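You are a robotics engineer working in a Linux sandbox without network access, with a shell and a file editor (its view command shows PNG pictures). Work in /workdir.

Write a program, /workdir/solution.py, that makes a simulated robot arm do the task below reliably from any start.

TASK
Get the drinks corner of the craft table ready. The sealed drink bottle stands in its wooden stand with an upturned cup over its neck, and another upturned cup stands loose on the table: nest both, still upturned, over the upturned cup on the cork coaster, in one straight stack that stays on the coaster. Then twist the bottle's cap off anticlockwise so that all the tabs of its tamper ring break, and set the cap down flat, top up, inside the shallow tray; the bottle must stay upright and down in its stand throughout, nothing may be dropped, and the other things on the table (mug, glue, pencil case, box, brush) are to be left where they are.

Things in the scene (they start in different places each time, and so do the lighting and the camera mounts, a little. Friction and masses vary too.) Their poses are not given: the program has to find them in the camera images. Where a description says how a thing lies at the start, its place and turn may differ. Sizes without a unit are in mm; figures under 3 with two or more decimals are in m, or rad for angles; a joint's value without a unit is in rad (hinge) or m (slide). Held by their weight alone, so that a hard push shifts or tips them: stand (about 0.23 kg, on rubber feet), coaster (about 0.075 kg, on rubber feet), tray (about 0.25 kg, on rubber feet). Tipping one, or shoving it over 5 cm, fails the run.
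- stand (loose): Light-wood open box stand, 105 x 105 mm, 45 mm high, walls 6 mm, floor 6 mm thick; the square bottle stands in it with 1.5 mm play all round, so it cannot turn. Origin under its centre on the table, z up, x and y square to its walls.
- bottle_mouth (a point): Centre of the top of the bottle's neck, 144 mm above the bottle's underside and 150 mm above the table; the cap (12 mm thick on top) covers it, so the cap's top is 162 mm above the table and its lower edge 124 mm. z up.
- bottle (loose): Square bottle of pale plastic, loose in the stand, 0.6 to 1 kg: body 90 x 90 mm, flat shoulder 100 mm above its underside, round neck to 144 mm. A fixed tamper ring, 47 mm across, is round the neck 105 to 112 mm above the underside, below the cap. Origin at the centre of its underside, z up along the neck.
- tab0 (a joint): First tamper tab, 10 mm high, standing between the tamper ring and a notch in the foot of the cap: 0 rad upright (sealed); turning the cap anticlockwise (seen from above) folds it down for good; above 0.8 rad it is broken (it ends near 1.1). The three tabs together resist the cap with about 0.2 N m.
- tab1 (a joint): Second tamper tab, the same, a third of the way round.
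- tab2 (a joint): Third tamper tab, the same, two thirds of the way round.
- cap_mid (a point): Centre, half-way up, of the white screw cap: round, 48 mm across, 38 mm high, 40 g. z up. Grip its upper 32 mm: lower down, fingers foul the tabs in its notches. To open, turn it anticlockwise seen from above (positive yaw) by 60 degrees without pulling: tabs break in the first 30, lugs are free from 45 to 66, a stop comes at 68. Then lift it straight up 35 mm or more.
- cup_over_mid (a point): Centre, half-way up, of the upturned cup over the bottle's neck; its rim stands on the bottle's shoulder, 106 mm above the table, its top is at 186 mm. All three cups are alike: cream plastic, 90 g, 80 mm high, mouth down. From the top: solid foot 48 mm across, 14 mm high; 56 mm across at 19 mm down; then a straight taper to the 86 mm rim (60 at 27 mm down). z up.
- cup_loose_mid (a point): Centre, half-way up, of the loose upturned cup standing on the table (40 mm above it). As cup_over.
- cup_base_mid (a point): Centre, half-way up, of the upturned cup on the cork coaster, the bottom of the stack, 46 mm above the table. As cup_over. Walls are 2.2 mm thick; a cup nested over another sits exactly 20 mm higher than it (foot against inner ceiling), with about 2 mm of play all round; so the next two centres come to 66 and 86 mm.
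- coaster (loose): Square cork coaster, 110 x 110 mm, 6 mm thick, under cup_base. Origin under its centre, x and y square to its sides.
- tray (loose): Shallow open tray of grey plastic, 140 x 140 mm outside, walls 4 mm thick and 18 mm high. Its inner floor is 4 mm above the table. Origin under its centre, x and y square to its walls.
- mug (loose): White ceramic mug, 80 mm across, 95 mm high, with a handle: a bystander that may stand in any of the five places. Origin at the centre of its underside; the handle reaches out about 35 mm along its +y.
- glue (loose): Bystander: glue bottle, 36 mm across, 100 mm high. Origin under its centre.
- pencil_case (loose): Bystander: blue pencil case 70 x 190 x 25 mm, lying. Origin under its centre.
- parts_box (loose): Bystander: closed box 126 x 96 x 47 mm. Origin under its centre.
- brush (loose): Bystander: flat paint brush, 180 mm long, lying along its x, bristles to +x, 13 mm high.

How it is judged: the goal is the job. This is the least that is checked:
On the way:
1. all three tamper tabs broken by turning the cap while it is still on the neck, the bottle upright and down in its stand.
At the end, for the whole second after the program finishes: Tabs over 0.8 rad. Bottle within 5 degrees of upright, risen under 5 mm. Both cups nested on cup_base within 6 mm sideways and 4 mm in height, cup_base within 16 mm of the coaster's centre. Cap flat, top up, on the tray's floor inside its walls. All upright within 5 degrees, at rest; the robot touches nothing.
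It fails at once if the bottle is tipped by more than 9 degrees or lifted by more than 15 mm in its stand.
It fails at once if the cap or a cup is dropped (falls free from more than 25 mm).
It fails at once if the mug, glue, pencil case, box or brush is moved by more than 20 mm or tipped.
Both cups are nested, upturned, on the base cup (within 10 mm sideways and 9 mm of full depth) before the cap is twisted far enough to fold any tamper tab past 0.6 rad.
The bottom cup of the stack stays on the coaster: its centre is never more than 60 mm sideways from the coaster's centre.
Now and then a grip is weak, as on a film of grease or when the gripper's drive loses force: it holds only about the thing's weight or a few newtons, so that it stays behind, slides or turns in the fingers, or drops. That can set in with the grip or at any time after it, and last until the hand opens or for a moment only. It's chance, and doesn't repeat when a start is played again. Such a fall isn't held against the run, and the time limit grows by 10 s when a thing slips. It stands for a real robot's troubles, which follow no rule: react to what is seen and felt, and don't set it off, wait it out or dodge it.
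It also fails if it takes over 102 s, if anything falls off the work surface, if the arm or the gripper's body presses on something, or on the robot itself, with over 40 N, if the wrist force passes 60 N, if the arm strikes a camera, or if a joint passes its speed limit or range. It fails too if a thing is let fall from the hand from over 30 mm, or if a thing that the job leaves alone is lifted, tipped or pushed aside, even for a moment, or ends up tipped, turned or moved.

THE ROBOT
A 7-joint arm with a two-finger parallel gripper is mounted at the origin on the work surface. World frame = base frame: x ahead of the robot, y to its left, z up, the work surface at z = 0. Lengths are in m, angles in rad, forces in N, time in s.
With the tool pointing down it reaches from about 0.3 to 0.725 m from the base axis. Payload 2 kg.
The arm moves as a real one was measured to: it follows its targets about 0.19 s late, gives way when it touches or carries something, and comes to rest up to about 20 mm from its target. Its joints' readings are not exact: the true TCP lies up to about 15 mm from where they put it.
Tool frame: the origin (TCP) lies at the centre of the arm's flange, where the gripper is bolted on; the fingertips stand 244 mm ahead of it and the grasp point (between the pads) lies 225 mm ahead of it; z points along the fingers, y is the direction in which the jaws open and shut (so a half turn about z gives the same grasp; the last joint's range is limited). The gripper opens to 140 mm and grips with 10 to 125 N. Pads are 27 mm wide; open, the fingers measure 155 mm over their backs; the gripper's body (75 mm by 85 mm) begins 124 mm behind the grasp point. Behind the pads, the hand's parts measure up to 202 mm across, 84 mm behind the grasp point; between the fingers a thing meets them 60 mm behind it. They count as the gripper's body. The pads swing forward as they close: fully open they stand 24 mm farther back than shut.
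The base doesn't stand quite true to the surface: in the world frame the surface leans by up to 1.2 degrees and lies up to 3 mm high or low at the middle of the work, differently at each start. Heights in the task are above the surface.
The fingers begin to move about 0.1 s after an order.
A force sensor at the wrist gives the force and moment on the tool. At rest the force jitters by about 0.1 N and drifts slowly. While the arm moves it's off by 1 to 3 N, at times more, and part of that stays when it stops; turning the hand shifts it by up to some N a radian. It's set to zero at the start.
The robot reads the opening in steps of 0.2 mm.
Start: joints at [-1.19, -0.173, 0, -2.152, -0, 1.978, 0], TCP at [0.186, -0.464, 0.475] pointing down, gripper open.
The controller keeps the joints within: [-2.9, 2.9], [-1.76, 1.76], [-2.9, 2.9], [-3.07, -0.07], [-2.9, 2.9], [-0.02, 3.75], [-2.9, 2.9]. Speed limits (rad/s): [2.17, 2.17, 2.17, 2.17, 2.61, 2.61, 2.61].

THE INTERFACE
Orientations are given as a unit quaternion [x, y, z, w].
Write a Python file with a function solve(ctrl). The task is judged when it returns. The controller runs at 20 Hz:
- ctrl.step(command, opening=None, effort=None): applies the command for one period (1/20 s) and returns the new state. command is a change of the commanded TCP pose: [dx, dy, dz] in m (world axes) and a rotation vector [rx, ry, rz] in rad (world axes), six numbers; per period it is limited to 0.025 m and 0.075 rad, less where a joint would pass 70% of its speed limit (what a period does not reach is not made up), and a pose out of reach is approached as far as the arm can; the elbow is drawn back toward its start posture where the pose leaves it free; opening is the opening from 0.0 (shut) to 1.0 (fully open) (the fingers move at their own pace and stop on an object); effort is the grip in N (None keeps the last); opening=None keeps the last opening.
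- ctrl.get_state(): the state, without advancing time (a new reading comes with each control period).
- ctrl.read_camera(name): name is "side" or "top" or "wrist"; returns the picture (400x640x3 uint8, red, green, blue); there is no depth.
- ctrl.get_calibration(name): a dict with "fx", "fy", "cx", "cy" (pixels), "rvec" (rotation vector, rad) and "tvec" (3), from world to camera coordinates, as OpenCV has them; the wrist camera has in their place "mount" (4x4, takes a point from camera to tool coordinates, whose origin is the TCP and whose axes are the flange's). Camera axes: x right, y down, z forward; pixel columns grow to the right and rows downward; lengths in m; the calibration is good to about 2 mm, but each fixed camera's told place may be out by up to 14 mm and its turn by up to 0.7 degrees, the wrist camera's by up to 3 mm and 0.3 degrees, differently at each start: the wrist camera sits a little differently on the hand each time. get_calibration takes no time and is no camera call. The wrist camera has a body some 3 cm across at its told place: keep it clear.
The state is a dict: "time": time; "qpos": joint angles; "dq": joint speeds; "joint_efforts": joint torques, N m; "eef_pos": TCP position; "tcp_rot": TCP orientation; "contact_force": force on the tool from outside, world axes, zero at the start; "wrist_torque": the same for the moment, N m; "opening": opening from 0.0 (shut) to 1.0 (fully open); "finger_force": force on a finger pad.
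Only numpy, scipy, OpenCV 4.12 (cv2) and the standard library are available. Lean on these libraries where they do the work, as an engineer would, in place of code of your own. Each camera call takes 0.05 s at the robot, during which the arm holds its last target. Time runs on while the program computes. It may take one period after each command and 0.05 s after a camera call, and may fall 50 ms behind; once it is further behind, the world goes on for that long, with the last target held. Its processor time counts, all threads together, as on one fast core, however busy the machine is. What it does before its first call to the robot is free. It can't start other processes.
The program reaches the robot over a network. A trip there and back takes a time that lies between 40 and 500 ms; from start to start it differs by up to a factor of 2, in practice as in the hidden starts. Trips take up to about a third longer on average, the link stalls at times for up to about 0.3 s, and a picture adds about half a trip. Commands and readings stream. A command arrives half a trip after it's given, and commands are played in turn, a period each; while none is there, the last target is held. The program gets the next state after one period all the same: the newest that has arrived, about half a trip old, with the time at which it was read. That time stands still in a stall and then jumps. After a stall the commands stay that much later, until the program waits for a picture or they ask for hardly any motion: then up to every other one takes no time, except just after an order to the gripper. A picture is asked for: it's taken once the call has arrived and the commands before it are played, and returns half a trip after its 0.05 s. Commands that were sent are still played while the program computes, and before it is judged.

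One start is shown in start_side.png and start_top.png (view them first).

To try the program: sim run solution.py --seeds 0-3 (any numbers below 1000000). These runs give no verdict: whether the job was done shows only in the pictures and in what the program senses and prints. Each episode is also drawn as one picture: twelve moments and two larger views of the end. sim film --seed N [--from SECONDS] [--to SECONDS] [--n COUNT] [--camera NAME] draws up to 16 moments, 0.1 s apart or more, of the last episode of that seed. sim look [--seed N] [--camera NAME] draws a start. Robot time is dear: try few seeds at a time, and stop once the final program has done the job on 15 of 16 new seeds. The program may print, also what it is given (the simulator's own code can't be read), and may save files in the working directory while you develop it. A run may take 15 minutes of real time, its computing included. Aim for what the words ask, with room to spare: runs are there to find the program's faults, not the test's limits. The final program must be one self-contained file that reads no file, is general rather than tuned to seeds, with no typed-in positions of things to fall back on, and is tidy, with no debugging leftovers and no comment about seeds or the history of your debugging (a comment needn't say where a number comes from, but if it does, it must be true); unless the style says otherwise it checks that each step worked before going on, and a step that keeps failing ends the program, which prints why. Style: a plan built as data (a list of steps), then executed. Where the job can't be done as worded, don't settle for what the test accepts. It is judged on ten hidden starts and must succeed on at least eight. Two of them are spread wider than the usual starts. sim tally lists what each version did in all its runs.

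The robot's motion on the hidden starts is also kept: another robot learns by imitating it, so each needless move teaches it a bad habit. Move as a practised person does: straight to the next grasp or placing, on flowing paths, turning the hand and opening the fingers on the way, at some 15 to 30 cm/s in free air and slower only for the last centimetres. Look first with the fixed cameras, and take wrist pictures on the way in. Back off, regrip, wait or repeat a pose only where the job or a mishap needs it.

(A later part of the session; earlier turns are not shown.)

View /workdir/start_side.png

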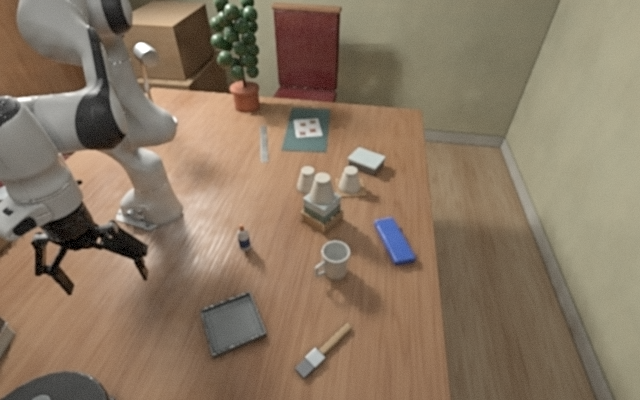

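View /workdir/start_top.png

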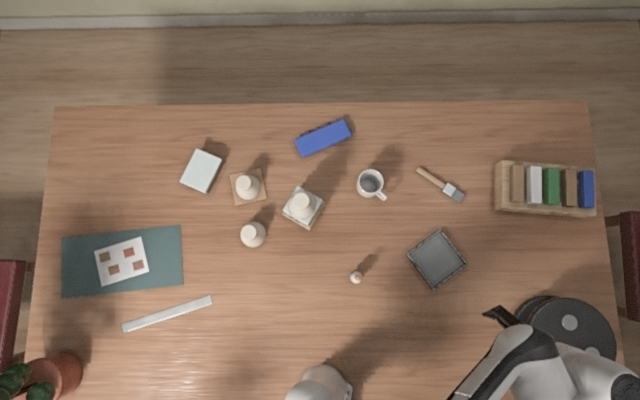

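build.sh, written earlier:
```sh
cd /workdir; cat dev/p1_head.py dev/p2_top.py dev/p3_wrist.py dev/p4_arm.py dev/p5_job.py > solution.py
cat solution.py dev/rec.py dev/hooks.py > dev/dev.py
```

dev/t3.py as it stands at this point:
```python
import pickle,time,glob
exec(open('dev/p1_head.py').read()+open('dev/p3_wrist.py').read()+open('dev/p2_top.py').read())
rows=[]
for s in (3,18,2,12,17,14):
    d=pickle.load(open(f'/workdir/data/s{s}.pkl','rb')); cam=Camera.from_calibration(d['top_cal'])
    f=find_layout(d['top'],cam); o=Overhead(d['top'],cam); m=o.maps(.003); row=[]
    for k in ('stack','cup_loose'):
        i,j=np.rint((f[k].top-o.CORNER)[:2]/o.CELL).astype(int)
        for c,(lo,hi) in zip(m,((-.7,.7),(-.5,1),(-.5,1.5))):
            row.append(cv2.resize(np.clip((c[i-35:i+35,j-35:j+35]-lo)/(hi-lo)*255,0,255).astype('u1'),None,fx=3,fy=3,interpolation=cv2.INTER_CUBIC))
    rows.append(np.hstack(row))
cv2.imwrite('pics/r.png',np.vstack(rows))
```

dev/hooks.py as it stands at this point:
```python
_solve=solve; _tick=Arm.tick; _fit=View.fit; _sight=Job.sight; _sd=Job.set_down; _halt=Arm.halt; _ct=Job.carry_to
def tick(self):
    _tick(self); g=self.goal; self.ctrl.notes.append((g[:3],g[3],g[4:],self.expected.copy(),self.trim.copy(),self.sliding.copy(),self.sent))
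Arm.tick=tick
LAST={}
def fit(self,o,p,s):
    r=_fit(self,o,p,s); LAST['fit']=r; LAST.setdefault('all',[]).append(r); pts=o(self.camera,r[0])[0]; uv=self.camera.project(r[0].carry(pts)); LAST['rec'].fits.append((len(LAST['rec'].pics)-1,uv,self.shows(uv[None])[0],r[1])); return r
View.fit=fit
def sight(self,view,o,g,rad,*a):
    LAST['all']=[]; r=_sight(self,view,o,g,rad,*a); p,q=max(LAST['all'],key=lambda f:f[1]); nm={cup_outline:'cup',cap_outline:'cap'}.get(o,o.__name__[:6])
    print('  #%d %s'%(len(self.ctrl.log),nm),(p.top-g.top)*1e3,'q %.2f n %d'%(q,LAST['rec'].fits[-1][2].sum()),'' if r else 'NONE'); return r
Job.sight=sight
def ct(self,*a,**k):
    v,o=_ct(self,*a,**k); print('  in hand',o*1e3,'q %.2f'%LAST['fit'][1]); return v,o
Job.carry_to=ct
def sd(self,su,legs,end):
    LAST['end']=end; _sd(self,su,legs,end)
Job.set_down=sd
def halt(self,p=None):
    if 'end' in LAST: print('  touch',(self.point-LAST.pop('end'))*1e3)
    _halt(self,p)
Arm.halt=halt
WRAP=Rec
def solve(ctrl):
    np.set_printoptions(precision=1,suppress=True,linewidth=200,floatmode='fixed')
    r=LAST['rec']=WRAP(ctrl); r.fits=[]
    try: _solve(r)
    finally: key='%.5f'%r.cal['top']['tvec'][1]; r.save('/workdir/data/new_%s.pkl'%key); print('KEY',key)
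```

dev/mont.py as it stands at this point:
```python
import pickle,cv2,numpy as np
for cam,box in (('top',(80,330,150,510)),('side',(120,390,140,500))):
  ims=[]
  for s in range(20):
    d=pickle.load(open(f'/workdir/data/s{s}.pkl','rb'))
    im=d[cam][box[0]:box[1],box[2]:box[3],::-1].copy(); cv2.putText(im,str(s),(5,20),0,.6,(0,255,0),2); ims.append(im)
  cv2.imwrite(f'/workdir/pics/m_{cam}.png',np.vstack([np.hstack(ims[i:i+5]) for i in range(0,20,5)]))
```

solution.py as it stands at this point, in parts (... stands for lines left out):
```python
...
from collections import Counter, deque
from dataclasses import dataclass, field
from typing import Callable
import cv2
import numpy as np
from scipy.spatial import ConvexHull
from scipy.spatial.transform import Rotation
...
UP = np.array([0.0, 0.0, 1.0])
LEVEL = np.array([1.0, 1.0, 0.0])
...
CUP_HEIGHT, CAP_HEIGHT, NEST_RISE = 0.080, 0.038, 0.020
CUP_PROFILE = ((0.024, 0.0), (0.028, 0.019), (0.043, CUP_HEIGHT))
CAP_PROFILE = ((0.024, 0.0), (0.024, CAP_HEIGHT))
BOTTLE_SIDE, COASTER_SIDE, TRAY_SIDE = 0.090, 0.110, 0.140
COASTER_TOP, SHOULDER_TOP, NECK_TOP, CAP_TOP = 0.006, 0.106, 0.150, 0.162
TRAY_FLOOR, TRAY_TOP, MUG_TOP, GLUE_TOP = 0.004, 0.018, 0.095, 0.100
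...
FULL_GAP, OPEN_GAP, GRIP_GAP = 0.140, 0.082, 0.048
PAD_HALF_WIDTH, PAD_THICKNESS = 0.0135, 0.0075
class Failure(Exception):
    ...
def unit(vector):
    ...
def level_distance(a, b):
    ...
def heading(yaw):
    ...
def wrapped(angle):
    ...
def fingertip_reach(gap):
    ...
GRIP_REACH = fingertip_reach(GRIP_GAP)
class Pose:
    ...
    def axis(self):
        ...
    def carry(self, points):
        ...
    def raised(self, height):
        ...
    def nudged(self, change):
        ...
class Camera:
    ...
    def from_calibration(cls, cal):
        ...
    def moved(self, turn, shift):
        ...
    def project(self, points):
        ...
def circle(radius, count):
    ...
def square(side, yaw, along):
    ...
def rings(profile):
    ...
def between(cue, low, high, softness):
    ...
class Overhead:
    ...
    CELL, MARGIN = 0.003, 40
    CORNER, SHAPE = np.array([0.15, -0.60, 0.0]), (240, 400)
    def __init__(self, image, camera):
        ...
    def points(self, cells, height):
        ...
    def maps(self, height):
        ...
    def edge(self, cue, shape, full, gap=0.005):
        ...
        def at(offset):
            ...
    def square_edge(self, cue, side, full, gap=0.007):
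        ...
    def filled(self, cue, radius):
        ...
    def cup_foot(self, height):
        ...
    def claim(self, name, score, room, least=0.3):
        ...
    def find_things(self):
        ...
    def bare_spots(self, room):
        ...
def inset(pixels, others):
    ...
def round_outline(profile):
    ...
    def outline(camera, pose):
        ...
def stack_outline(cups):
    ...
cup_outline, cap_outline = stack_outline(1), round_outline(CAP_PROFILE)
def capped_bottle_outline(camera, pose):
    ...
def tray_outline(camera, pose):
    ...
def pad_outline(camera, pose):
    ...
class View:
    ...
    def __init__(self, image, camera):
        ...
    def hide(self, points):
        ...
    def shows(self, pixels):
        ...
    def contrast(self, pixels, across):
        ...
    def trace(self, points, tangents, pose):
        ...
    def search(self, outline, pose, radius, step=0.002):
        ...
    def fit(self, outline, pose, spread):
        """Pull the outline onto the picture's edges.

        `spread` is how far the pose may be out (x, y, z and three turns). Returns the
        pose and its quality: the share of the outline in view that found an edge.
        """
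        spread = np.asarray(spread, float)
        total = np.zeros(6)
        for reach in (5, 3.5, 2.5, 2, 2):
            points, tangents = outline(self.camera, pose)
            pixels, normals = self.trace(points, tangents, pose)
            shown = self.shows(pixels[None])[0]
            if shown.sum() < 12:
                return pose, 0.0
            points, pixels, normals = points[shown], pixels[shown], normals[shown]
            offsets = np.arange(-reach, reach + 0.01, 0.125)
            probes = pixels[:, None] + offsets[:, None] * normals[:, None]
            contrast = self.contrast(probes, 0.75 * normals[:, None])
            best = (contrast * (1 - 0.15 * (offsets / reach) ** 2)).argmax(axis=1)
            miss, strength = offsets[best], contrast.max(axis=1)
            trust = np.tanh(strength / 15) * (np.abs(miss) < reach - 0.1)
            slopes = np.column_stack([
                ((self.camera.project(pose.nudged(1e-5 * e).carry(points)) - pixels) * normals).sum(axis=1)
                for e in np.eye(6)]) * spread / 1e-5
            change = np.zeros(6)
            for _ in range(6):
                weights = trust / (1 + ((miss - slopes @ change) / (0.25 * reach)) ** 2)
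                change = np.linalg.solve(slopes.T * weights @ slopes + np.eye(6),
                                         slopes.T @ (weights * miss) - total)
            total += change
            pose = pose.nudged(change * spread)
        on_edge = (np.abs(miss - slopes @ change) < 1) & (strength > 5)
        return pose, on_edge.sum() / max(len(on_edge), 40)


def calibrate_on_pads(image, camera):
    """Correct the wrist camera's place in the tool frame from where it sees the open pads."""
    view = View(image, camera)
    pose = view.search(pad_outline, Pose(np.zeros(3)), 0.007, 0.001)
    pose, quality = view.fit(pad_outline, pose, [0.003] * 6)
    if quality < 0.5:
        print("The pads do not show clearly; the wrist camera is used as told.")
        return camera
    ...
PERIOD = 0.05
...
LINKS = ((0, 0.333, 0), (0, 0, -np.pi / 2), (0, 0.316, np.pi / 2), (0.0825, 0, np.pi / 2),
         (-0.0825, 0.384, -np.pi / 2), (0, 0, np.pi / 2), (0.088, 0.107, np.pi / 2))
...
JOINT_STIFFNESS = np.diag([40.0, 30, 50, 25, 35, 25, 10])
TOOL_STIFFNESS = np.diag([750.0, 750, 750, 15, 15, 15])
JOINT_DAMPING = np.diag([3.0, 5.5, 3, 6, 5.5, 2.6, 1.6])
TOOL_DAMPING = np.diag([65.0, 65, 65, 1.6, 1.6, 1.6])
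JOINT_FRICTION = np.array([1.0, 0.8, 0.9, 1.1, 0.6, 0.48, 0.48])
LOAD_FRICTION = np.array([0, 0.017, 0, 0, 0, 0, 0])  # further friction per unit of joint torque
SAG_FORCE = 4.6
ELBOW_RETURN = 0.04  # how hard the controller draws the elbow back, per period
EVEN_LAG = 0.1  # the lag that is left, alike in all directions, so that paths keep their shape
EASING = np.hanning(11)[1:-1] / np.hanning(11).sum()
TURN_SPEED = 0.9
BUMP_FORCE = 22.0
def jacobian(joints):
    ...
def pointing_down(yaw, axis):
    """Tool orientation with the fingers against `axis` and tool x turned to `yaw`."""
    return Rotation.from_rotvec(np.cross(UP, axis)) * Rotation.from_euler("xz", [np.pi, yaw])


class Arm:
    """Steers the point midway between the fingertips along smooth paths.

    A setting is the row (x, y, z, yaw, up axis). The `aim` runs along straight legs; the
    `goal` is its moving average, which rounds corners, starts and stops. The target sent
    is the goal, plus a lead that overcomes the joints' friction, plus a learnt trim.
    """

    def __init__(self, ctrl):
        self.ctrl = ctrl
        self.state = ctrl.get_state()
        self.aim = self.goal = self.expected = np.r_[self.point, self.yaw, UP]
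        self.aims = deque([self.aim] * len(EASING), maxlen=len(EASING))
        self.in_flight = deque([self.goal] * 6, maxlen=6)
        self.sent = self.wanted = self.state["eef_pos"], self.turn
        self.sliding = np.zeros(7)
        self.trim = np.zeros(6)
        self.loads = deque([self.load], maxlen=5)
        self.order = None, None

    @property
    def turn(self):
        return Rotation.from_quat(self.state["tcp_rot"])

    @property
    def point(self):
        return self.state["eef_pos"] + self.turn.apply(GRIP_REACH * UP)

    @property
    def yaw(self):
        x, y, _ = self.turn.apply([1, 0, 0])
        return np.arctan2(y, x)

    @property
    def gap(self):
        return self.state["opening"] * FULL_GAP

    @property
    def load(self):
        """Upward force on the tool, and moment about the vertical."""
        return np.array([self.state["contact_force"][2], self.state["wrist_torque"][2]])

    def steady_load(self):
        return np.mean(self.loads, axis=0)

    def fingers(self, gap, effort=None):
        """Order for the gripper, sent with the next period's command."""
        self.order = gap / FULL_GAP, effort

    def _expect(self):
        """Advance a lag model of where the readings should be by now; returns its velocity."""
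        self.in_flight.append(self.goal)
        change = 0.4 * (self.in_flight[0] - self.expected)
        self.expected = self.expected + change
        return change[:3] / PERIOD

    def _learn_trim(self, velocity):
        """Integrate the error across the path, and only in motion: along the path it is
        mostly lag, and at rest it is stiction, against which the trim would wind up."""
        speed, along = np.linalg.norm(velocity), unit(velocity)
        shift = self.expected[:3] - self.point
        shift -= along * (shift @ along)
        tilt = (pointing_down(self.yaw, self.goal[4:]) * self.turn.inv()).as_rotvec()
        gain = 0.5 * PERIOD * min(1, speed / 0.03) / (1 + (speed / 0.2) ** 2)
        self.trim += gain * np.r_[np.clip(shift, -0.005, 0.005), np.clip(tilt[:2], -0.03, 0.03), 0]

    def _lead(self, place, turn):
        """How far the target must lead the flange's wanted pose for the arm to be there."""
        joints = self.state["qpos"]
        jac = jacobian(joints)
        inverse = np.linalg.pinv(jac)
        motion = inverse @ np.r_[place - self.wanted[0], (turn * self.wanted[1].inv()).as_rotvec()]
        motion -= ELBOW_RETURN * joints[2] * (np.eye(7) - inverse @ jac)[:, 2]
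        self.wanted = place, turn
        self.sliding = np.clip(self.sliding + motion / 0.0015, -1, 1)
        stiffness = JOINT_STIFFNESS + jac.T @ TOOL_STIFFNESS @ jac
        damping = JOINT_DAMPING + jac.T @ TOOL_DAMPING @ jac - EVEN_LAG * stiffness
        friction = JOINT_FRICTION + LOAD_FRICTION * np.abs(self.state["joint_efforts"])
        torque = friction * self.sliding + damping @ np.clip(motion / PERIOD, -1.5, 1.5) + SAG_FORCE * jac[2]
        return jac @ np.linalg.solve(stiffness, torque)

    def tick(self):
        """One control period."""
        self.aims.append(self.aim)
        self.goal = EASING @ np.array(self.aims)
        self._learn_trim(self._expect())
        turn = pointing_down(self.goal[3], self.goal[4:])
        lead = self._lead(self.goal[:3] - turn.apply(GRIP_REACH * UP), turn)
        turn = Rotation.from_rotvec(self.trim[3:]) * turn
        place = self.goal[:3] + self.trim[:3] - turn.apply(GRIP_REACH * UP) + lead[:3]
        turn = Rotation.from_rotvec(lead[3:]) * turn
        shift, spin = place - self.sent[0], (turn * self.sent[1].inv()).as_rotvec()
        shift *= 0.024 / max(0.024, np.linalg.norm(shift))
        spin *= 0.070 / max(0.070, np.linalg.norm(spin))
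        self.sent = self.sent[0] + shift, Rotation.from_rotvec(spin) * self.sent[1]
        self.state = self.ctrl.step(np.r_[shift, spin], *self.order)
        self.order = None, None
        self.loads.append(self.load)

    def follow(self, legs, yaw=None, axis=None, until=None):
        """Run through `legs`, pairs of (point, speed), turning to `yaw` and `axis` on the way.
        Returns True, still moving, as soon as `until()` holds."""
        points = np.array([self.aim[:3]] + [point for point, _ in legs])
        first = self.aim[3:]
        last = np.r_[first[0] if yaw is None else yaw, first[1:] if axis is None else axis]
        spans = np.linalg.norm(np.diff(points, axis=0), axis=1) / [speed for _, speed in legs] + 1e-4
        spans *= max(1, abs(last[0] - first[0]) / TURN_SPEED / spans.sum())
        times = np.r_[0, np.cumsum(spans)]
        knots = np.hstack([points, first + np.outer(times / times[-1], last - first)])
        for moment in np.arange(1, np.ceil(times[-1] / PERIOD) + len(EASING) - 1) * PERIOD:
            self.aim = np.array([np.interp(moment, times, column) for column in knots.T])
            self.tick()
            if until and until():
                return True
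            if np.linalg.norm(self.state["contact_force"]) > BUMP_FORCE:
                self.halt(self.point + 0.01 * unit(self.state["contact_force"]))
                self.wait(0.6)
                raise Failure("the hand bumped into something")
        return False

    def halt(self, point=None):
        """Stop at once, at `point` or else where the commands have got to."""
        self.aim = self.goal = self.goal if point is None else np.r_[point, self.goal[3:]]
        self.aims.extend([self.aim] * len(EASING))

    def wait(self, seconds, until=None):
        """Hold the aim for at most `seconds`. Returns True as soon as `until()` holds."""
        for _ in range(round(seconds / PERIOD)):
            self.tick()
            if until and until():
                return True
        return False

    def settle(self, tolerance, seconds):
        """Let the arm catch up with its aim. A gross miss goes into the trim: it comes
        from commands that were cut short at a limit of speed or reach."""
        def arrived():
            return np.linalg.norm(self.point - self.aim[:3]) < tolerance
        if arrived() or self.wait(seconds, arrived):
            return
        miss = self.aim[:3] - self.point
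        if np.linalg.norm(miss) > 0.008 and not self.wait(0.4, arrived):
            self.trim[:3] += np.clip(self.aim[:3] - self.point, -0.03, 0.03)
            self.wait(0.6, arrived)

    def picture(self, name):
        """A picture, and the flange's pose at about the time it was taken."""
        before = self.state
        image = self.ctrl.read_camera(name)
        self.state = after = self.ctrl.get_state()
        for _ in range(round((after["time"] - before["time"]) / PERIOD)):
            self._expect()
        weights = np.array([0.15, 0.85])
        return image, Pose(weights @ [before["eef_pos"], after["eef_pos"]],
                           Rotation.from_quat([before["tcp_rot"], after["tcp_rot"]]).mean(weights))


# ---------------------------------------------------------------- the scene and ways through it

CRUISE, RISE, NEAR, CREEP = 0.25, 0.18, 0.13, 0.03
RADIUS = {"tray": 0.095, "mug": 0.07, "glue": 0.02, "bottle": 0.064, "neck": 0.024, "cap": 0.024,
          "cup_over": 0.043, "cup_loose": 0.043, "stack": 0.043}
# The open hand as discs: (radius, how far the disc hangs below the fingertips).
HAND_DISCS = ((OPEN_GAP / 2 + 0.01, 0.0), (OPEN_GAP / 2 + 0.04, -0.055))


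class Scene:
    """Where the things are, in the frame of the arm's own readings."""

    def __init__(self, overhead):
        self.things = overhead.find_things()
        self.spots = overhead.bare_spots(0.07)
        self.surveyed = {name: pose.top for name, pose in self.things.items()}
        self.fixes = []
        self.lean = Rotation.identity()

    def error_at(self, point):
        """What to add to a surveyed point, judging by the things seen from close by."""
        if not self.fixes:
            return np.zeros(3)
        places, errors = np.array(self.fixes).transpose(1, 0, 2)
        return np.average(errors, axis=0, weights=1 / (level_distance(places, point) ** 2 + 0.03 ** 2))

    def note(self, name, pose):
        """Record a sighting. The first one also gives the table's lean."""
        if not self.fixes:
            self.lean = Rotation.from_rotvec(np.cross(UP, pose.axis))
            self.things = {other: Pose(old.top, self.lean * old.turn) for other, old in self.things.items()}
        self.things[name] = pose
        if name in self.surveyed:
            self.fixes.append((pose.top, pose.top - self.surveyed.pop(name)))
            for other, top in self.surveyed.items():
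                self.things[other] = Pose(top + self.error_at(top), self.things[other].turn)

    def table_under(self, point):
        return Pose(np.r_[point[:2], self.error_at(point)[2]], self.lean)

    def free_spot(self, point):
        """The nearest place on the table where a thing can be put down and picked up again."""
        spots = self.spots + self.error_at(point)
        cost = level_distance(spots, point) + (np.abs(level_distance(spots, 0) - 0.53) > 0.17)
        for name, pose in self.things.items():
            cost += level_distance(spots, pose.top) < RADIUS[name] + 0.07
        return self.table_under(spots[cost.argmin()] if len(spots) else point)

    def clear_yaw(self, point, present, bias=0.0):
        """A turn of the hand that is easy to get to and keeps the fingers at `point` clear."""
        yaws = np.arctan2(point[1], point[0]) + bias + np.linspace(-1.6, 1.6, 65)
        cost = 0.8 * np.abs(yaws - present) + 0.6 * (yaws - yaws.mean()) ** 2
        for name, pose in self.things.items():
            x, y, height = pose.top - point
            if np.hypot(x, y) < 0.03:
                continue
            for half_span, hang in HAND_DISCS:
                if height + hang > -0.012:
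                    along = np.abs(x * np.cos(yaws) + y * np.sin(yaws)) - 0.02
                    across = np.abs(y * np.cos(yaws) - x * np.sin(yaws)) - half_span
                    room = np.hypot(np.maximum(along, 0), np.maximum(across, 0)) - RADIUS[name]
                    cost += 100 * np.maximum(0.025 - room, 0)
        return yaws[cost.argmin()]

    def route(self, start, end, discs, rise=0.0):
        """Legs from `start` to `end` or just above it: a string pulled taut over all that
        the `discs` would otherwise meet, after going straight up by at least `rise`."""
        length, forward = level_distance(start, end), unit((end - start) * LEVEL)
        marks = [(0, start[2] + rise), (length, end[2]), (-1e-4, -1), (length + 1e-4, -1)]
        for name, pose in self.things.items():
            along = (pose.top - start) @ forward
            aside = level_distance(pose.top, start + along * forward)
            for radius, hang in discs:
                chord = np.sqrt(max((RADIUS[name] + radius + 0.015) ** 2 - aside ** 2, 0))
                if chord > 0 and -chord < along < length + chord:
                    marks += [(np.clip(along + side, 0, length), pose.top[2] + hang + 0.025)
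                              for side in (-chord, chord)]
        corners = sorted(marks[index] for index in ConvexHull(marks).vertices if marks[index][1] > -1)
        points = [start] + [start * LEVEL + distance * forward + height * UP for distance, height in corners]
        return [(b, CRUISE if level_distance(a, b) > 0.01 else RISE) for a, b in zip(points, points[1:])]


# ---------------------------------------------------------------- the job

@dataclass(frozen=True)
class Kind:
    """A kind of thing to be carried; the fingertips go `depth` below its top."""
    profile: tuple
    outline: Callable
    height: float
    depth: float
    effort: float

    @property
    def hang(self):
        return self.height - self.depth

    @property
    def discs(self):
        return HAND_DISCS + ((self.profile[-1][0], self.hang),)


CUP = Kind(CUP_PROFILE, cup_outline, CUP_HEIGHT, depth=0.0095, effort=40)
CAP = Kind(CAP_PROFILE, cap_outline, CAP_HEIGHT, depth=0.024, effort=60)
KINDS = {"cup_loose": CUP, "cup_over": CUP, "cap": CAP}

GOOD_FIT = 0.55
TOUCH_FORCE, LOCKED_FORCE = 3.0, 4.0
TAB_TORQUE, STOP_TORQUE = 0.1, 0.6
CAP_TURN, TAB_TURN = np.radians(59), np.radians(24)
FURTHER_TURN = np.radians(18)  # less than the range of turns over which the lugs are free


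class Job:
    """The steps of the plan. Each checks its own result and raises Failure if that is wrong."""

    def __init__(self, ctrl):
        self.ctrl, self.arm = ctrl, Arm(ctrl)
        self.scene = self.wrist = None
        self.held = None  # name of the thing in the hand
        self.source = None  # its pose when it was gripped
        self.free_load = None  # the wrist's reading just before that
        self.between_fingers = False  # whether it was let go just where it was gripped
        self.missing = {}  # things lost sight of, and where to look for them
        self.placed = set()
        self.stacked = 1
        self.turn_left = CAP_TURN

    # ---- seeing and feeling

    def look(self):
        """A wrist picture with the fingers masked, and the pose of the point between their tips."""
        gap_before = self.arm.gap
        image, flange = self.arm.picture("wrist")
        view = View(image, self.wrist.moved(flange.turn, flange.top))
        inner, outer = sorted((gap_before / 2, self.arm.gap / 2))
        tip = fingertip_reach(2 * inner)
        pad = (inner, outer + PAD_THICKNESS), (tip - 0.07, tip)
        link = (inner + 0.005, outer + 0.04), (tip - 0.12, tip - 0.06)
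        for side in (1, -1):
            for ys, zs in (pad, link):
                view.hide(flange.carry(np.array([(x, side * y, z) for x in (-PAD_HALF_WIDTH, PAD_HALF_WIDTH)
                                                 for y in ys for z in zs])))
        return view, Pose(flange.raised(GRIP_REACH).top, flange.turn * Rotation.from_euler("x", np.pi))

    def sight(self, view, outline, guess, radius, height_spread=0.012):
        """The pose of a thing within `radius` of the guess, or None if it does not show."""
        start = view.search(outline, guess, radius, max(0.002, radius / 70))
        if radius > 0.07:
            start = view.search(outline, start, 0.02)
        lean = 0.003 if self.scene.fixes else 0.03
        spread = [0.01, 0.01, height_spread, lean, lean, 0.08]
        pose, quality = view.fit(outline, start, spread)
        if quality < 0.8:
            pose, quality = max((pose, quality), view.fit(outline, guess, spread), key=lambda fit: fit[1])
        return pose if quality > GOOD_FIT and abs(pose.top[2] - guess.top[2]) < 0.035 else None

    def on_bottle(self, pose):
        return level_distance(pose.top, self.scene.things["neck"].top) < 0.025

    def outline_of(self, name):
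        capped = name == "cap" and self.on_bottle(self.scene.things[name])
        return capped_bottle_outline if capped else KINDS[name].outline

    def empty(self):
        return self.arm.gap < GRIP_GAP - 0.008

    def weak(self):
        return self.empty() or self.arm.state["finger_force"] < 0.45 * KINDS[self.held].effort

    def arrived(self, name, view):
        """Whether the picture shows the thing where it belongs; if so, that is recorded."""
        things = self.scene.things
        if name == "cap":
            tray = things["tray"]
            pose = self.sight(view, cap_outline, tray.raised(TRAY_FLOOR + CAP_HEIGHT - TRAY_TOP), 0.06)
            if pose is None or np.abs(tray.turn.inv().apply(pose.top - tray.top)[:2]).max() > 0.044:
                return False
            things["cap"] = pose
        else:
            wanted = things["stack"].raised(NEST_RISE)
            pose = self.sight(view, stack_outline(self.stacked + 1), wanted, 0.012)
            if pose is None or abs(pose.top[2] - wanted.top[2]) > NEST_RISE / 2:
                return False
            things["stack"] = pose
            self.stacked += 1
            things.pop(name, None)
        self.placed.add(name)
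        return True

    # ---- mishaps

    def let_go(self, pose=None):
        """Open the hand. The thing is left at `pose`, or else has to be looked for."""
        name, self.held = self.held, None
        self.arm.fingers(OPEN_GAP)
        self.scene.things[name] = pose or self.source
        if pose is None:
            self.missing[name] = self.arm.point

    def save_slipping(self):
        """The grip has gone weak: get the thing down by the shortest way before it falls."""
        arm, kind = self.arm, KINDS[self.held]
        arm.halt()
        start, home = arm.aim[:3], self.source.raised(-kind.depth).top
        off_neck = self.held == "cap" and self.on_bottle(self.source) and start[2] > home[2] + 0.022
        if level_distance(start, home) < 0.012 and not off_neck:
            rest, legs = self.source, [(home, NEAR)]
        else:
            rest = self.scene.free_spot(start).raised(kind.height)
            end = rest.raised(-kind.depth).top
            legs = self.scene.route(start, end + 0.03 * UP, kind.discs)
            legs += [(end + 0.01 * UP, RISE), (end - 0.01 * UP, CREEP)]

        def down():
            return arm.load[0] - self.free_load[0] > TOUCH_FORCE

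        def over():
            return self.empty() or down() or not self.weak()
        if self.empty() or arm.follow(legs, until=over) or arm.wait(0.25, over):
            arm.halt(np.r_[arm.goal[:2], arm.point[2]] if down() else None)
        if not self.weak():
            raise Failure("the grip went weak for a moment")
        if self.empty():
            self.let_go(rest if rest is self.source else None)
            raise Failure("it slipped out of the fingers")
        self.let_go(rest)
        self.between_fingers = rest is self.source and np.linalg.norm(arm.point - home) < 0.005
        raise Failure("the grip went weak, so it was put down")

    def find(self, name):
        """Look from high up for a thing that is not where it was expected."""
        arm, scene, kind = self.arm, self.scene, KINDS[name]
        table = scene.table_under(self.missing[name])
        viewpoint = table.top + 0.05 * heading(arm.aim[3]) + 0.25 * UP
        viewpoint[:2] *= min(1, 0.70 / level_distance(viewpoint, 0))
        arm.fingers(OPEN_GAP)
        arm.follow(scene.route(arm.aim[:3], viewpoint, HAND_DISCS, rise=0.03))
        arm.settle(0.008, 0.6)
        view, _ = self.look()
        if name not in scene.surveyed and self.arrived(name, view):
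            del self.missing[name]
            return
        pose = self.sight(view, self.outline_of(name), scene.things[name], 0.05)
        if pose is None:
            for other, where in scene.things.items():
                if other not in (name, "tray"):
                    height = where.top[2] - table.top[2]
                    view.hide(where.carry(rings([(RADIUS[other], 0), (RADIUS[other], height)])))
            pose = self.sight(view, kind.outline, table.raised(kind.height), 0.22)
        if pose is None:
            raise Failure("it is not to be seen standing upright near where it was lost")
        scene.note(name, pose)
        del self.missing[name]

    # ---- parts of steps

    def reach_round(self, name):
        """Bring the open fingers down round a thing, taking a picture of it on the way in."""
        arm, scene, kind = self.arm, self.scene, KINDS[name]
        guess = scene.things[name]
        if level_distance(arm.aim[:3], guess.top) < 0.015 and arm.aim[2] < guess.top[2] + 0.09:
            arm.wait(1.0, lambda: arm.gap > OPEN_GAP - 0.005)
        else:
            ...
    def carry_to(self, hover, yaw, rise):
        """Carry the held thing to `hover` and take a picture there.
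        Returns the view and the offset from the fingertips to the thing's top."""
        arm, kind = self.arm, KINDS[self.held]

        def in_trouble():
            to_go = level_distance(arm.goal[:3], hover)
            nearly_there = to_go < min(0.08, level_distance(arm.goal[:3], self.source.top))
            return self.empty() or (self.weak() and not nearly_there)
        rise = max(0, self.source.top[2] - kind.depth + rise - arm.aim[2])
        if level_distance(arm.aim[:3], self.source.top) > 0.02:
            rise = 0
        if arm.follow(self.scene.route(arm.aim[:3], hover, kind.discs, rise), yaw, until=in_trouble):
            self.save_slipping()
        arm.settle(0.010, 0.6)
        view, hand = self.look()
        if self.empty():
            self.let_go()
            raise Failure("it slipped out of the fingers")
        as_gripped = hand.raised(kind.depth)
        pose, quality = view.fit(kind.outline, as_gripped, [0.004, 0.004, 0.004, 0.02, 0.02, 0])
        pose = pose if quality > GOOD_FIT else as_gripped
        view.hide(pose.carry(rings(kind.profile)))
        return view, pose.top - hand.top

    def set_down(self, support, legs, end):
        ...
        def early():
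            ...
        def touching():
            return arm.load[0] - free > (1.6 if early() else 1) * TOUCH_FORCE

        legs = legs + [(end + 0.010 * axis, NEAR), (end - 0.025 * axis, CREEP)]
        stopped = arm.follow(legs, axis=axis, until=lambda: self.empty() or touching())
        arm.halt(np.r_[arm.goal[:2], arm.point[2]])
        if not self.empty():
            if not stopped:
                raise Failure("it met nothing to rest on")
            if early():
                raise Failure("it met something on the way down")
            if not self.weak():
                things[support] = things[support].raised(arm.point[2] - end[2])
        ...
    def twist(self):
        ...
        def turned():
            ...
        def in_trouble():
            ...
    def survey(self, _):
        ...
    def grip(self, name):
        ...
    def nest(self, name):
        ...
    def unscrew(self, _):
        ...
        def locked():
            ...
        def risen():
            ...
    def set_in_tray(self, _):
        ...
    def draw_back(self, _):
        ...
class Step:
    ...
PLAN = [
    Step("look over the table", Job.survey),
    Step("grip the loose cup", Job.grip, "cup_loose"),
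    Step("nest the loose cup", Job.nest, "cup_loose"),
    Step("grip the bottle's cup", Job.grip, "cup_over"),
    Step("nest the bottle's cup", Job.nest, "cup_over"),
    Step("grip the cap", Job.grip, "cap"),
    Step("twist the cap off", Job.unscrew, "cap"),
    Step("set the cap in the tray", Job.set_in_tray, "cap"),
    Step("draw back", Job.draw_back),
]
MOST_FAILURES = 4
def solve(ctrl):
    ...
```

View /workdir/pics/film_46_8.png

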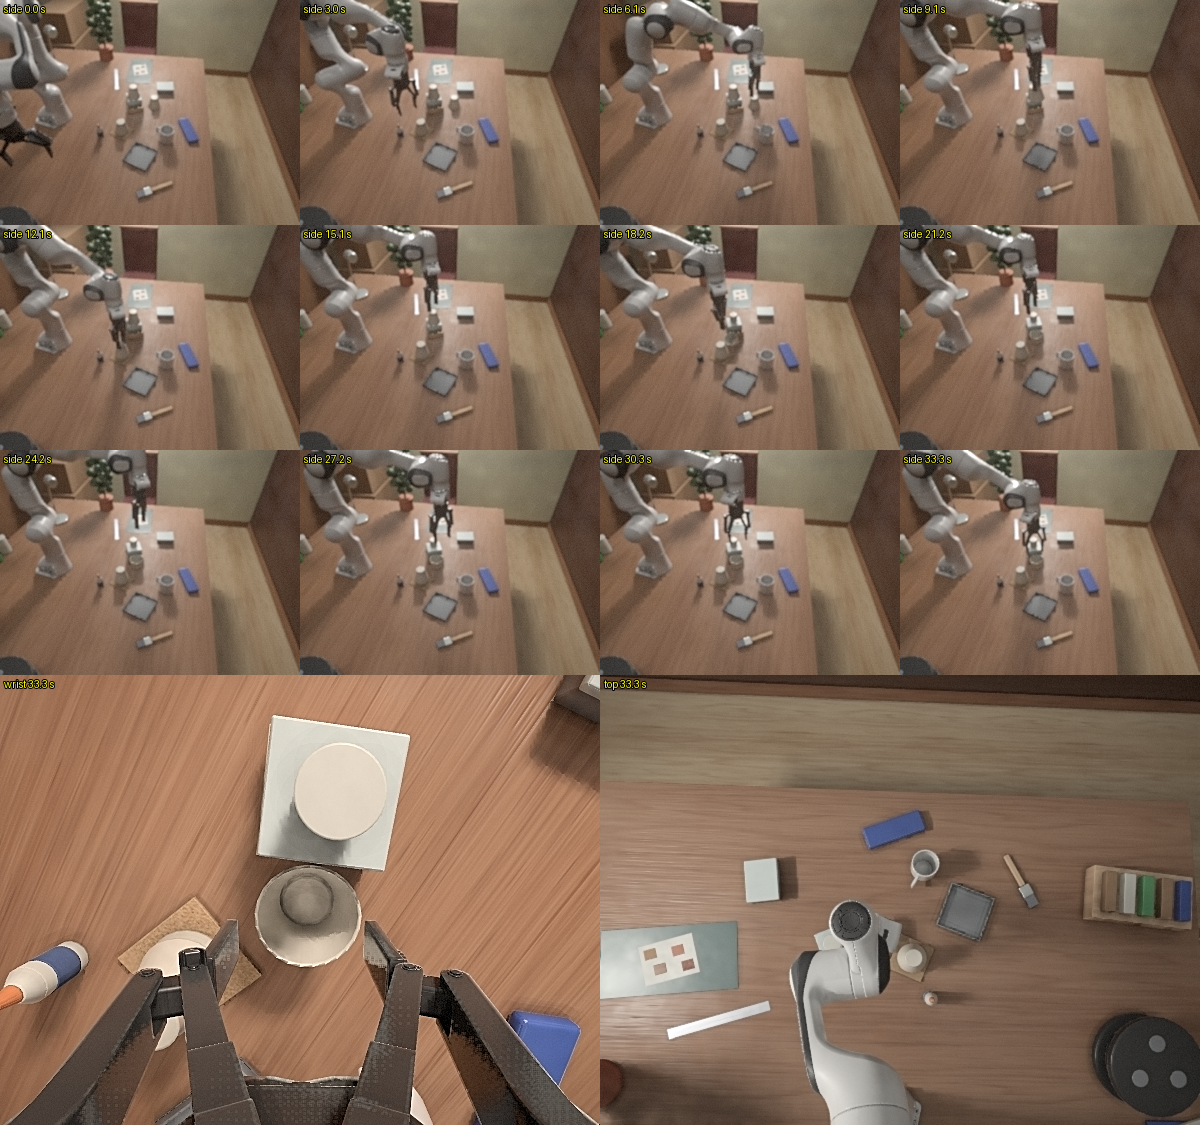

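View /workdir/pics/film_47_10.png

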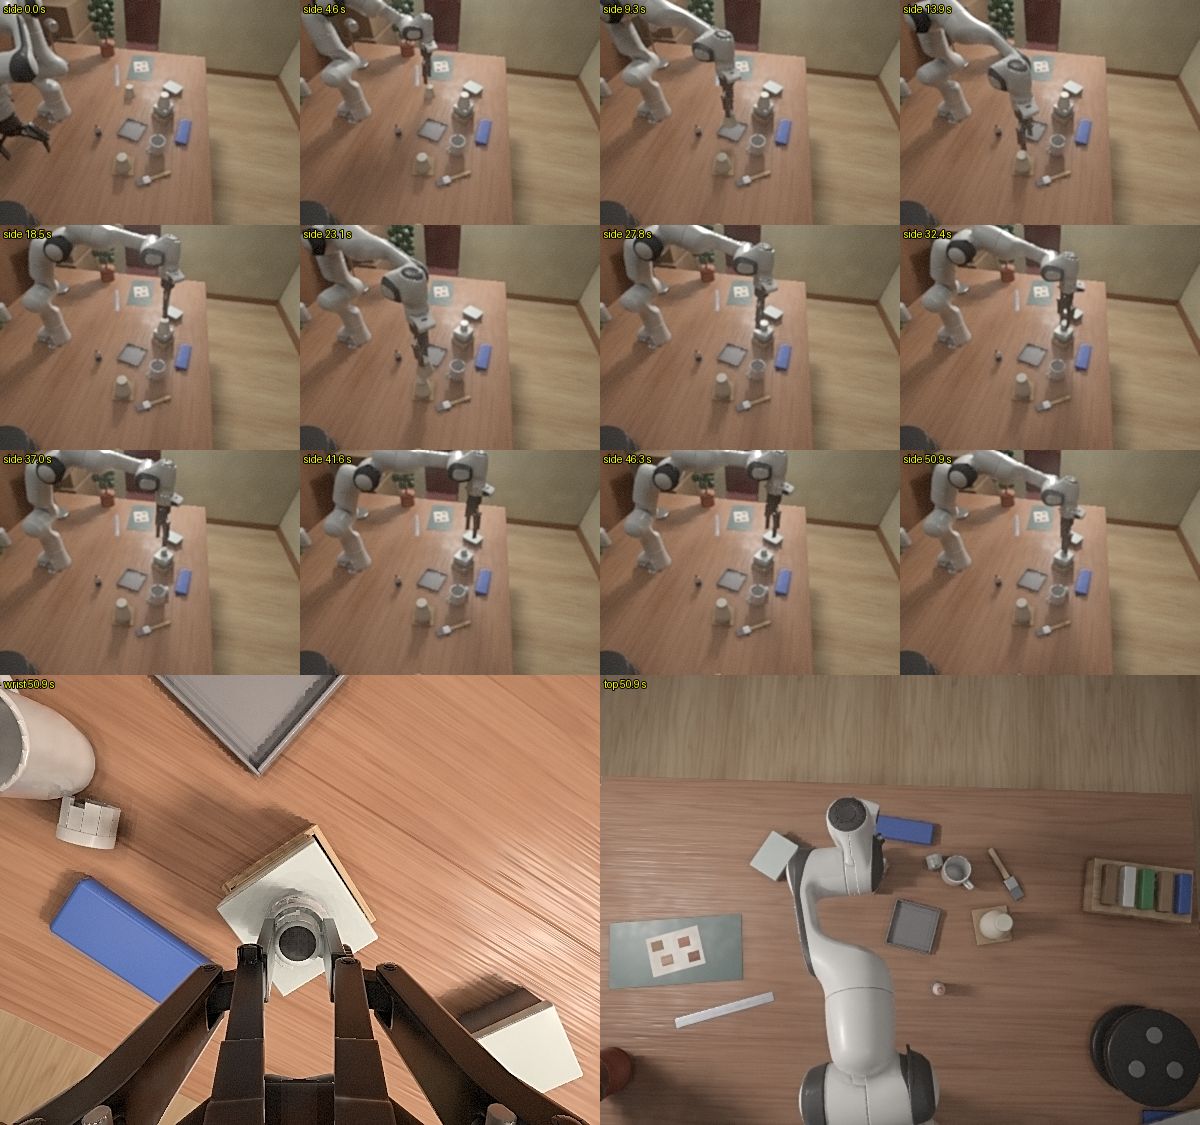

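```bash
cd /workdir; python3 - <<'E'
s=open('dev/p5_job.py').read()
a=s.index("    def sight("); b=s.index("    def on_bottle")
s=s[:a]+'''    def sight(self, view, outline, guess, radius, height_spread=0.012, least=GOOD_FIT):
        """The pose of a thing within `radius` of the guess, or None if it does not show."""
        start = view.search(outline, guess, radius, max(0.002, radius / 70))
        if radius > 0.07:
            start = view.search(outline, start, 0.02)
        lean, height_slack = (0.003, 0.02) if self.scene.fixes else (0.03, 0.04)
        pose, quality = view.best_fit(outline, (start, guess), [0.01, 0.01, height_spread, lean, lean, 0.08])
        return pose if quality > least and abs(pose.top[2] - guess.top[2]) < height_slack else None

'''+s[b:]
s=s.replace("GOOD_FIT = 0.55\n","GOOD_FIT, SURE_FIT = 0.55, 0.75\n")
a=s.index("    def find(self"); b=s.index("    # ---- parts of steps")
s=s[:a]+'''    def find(self, name):
        """Look from high up, each time from another side, for a thing that went astray."""
        arm, scene, kind = self.arm, self.scene, KINDS[name]
        table = scene.table_under(self.missing[name])
        viewpoint = table.top + 0.06 * heading(arm.aim[3] + 1.3 * self.searches) + 0.25 * UP
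        viewpoint[:2] *= min(1, 0.70 / level_distance(viewpoint, 0))
        self.searches += 1
        arm.fingers(OPEN_GAP)
        arm.follow(scene.route(arm.aim[:3], viewpoint, HAND_DISCS, rise=0.03))
        arm.settle(0.008, 0.6)
        view, _ = self.look()
        if name in scene.surveyed or not self.arrived(name, view):
            pose, last = None, scene.things[name]
            if level_distance(last.top, table.top) < 0.05:
                least = GOOD_FIT if name in scene.surveyed else SURE_FIT
                pose = self.sight(view, self.outline_of(name), last, 0.06, least=least)
            if pose is None:
                for other, where in scene.things.items():
                    if other not in (name, "tray"):
                        height = where.top[2] - table.top[2]
                        view.hide(where.carry(rings([(RADIUS[other], 0), (RADIUS[other], height)])))
                pose = self.sight(view, kind.outline, table.raised(kind.height), 0.22, least=SURE_FIT)
            if pose is None:
                raise Failure("it is not to be seen standing upright near where it was lost")
            scene.note(name, pose)
        del self.missing[name]
        self.searches = 0

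'''+s[b:]
s=s.replace("        self.placed = set()\n","        self.searches = 0\n        self.placed = set()\n")
s=s.replace('''        as_gripped = hand.raised(kind.depth)
        pose, quality = view.fit(kind.outline, as_gripped, [0.004, 0.004, 0.004, 0.02, 0.02, 0])
        pose = pose if quality > GOOD_FIT else as_gripped
''','''        depths = [hand.raised(share * kind.depth) for share in (1, 0.6, 0.2)]  # it may have slid
        pose, quality = view.best_fit(kind.outline, depths, [0.004, 0.004, 0.004, 0.02, 0.02, 0])
        pose = pose if quality > GOOD_FIT else depths[0]
''')
s=s.replace('''            if not self.weak():
                things[support] = things[support].raised(arm.point[2] - end[2])
''','''            # The support's height is taken half-way between what was seen and what is felt.
            things[support] = things[support].raised((arm.point[2] - end[2]) / 2)
''')
open('dev/p5_job.py','w').write(s)
s=open('dev/p3_wrist.py').read()
s=s.replace('''max(len(on_edge), 40)
''','''max(len(on_edge), 40)

    def best_fit(self, outline, starts, spread):
        """As `fit`, trying one start after another until the fit is clearly good."""
        fits = []
        for start in starts:
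            fits.append(self.fit(outline, start, spread))
            if fits[-1][1] > 0.8:
                break
        return max(fits, key=lambda fit: fit[1])
''')
open('dev/p3_wrist.py','w').write(s)
s=open('dev/hooks.py').read()
s=s.replace("rad,*a):","rad,*a,**k):").replace("rad,*a);","rad,*a,**k);")
s=s.replace("    try: _solve(r)\n","    try: _solve(r); r.read_camera('top')\n")
open('dev/hooks.py','w').write(s)
E
bash dev/build.sh; cat > dev/t5.py <<'E'
import pickle
exec(open('solution.py').read())
from multiprocessing import Pool
V={'dark':lambda f:f*.6,'bright':lambda f:f*1.3,'warm':lambda f:f*[1.06,1,.92],'cool':lambda f:f*[.94,1,1.07],'green':lambda f:f*[1,1.05,1],'gam':lambda f:255*(f/255)**1.3,'gam2':lambda f:255*(f/255)**.75,'ramp':lambda f:f*np.linspace(.65,1.25,640)[None,:,None],'vwarm':lambda f:f*[1.1,1,.86]}
def one(s):
    d=pickle.load(open(f'data/s{s}.pkl','rb')); cam=Camera.from_calibration(d['top_cal']); o=Overhead(d['top'],cam); ref=o.find_things(); out=[]
    def at(k,z): 
        i,j=np.rint((ref[k].top-o.CORNER)[:2]/o.CELL).astype(int); return np.round([np.median(m[i-4:i+5,j-4:j+5]) for m in o.maps(z)[:2]],2)
    for k,f in V.items():
        try:
            r=Overhead(np.clip(f(d['top'].astype(float)),0,255).astype('u1'),cam).find_things(); bad=[n for n in ref if np.linalg.norm(ref[n].top-r[n].top)>.012]
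            if bad: out.append((k,bad))
        except Failure as e: out.append((k,str(e)[27:]))
    return s,at('tray',.004),at('cup_loose',.08),out
with Pool(4) as p:
    for r in p.map(one,range(20)): print(*r)
E
OMP_NUM_THREADS=1 python3 dev/t5.py
```

```text
0 [0.09 0.98] [0.46 0.76] [('bright', ['stack']), ('warm', 'w the mug'), ('cool', 'w the bottle'), ('vwarm', 'w the mug')]
1 [0.07 0.99] [0.49 0.76] [('warm', ['mug']), ('cool', 'w the bottle'), ('vwarm', 'w the mug')]
2 [0.14 0.95] [0.59 0.79] [('cool', 'w the bottle'), ('vwarm', 'w the mug')]
3 [0.24 0.97] [0.47 0.74] [('bright', ['bottle', 'neck', 'cap', 'cup_over']), ('warm', 'w the mug'), ('cool', 'w the tray'), ('vwarm', 'w the mug')]
4 [0.03 0.98] [0.47 0.74] [('cool', 'w the bottle'), ('vwarm', 'w the mug')]
5 [0.09 0.97] [0.45 0.76] [('cool', 'w the tray'), ('vwarm', 'w the mug')]
6 [0.07 0.95] [0.43 0.75] [('warm', ['mug']), ('cool', 'w the bottle'), ('vwarm', 'w the mug')]
7 [-0.12  1.  ] [0.58 0.76] [('warm', 'w the mug'), ('cool', 'w the tray'), ('vwarm', 'w the mug')]
8 [0.1  1.01] [0.55 0.75] [('cool', 'w the tray'), ('vwarm', 'w the mug')]
9 [0.2  0.89] [0.46 0.72] [('cool', 'w the bottle'), ('vwarm', 'w the mug')]
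10 [0.05 0.9 ] [0.52 0.74] [('cool', 'w the bottle'), ('vwarm', 'w the tray')]
11 [0.11 0.98] [0.36 0.75] [('cool', 'w the bottle'), ('vwarm', 'w the mug')]
12 [0.19 0.99] [0.54 0.78] [('cool', 'w the bottle'), ('vwarm', 'w the mug')]
13 [0.01 0.94] [0.56 0.76] [('cool', 'w the bottle'), ('vwarm', 'w the mug')]
14 [0.17 1.  ] [0.45 0.74] [('cool', 'w the tray'), ('vwarm', 'w the mug')]
15 [0.15 0.89] [0.44 0.73] [('warm', 'w the mug'), ('cool', 'w the bottle'), ('vwarm', 'w the mug')]
16 [0.02 0.98] [0.49 0.79] [('warm', ['mug']), ('cool', 'w the bottle'), ('vwarm', 'w the mug')]
17 [0.13 0.95] [0.48 0.73] [('warm', 'w the mug'), ('cool', 'w the tray'), ('vwarm', 'w the tray')]
18 [0.11 0.99] [0.49 0.77] [('cool', 'w the tray'), ('vwarm', ['tray', 'mug'])]
19 [-0.14  0.94] [0.51 0.75] [('warm', 'w the mug'), ('cool', 'w the bottle'), ('vwarm', 'w the tray')]
```

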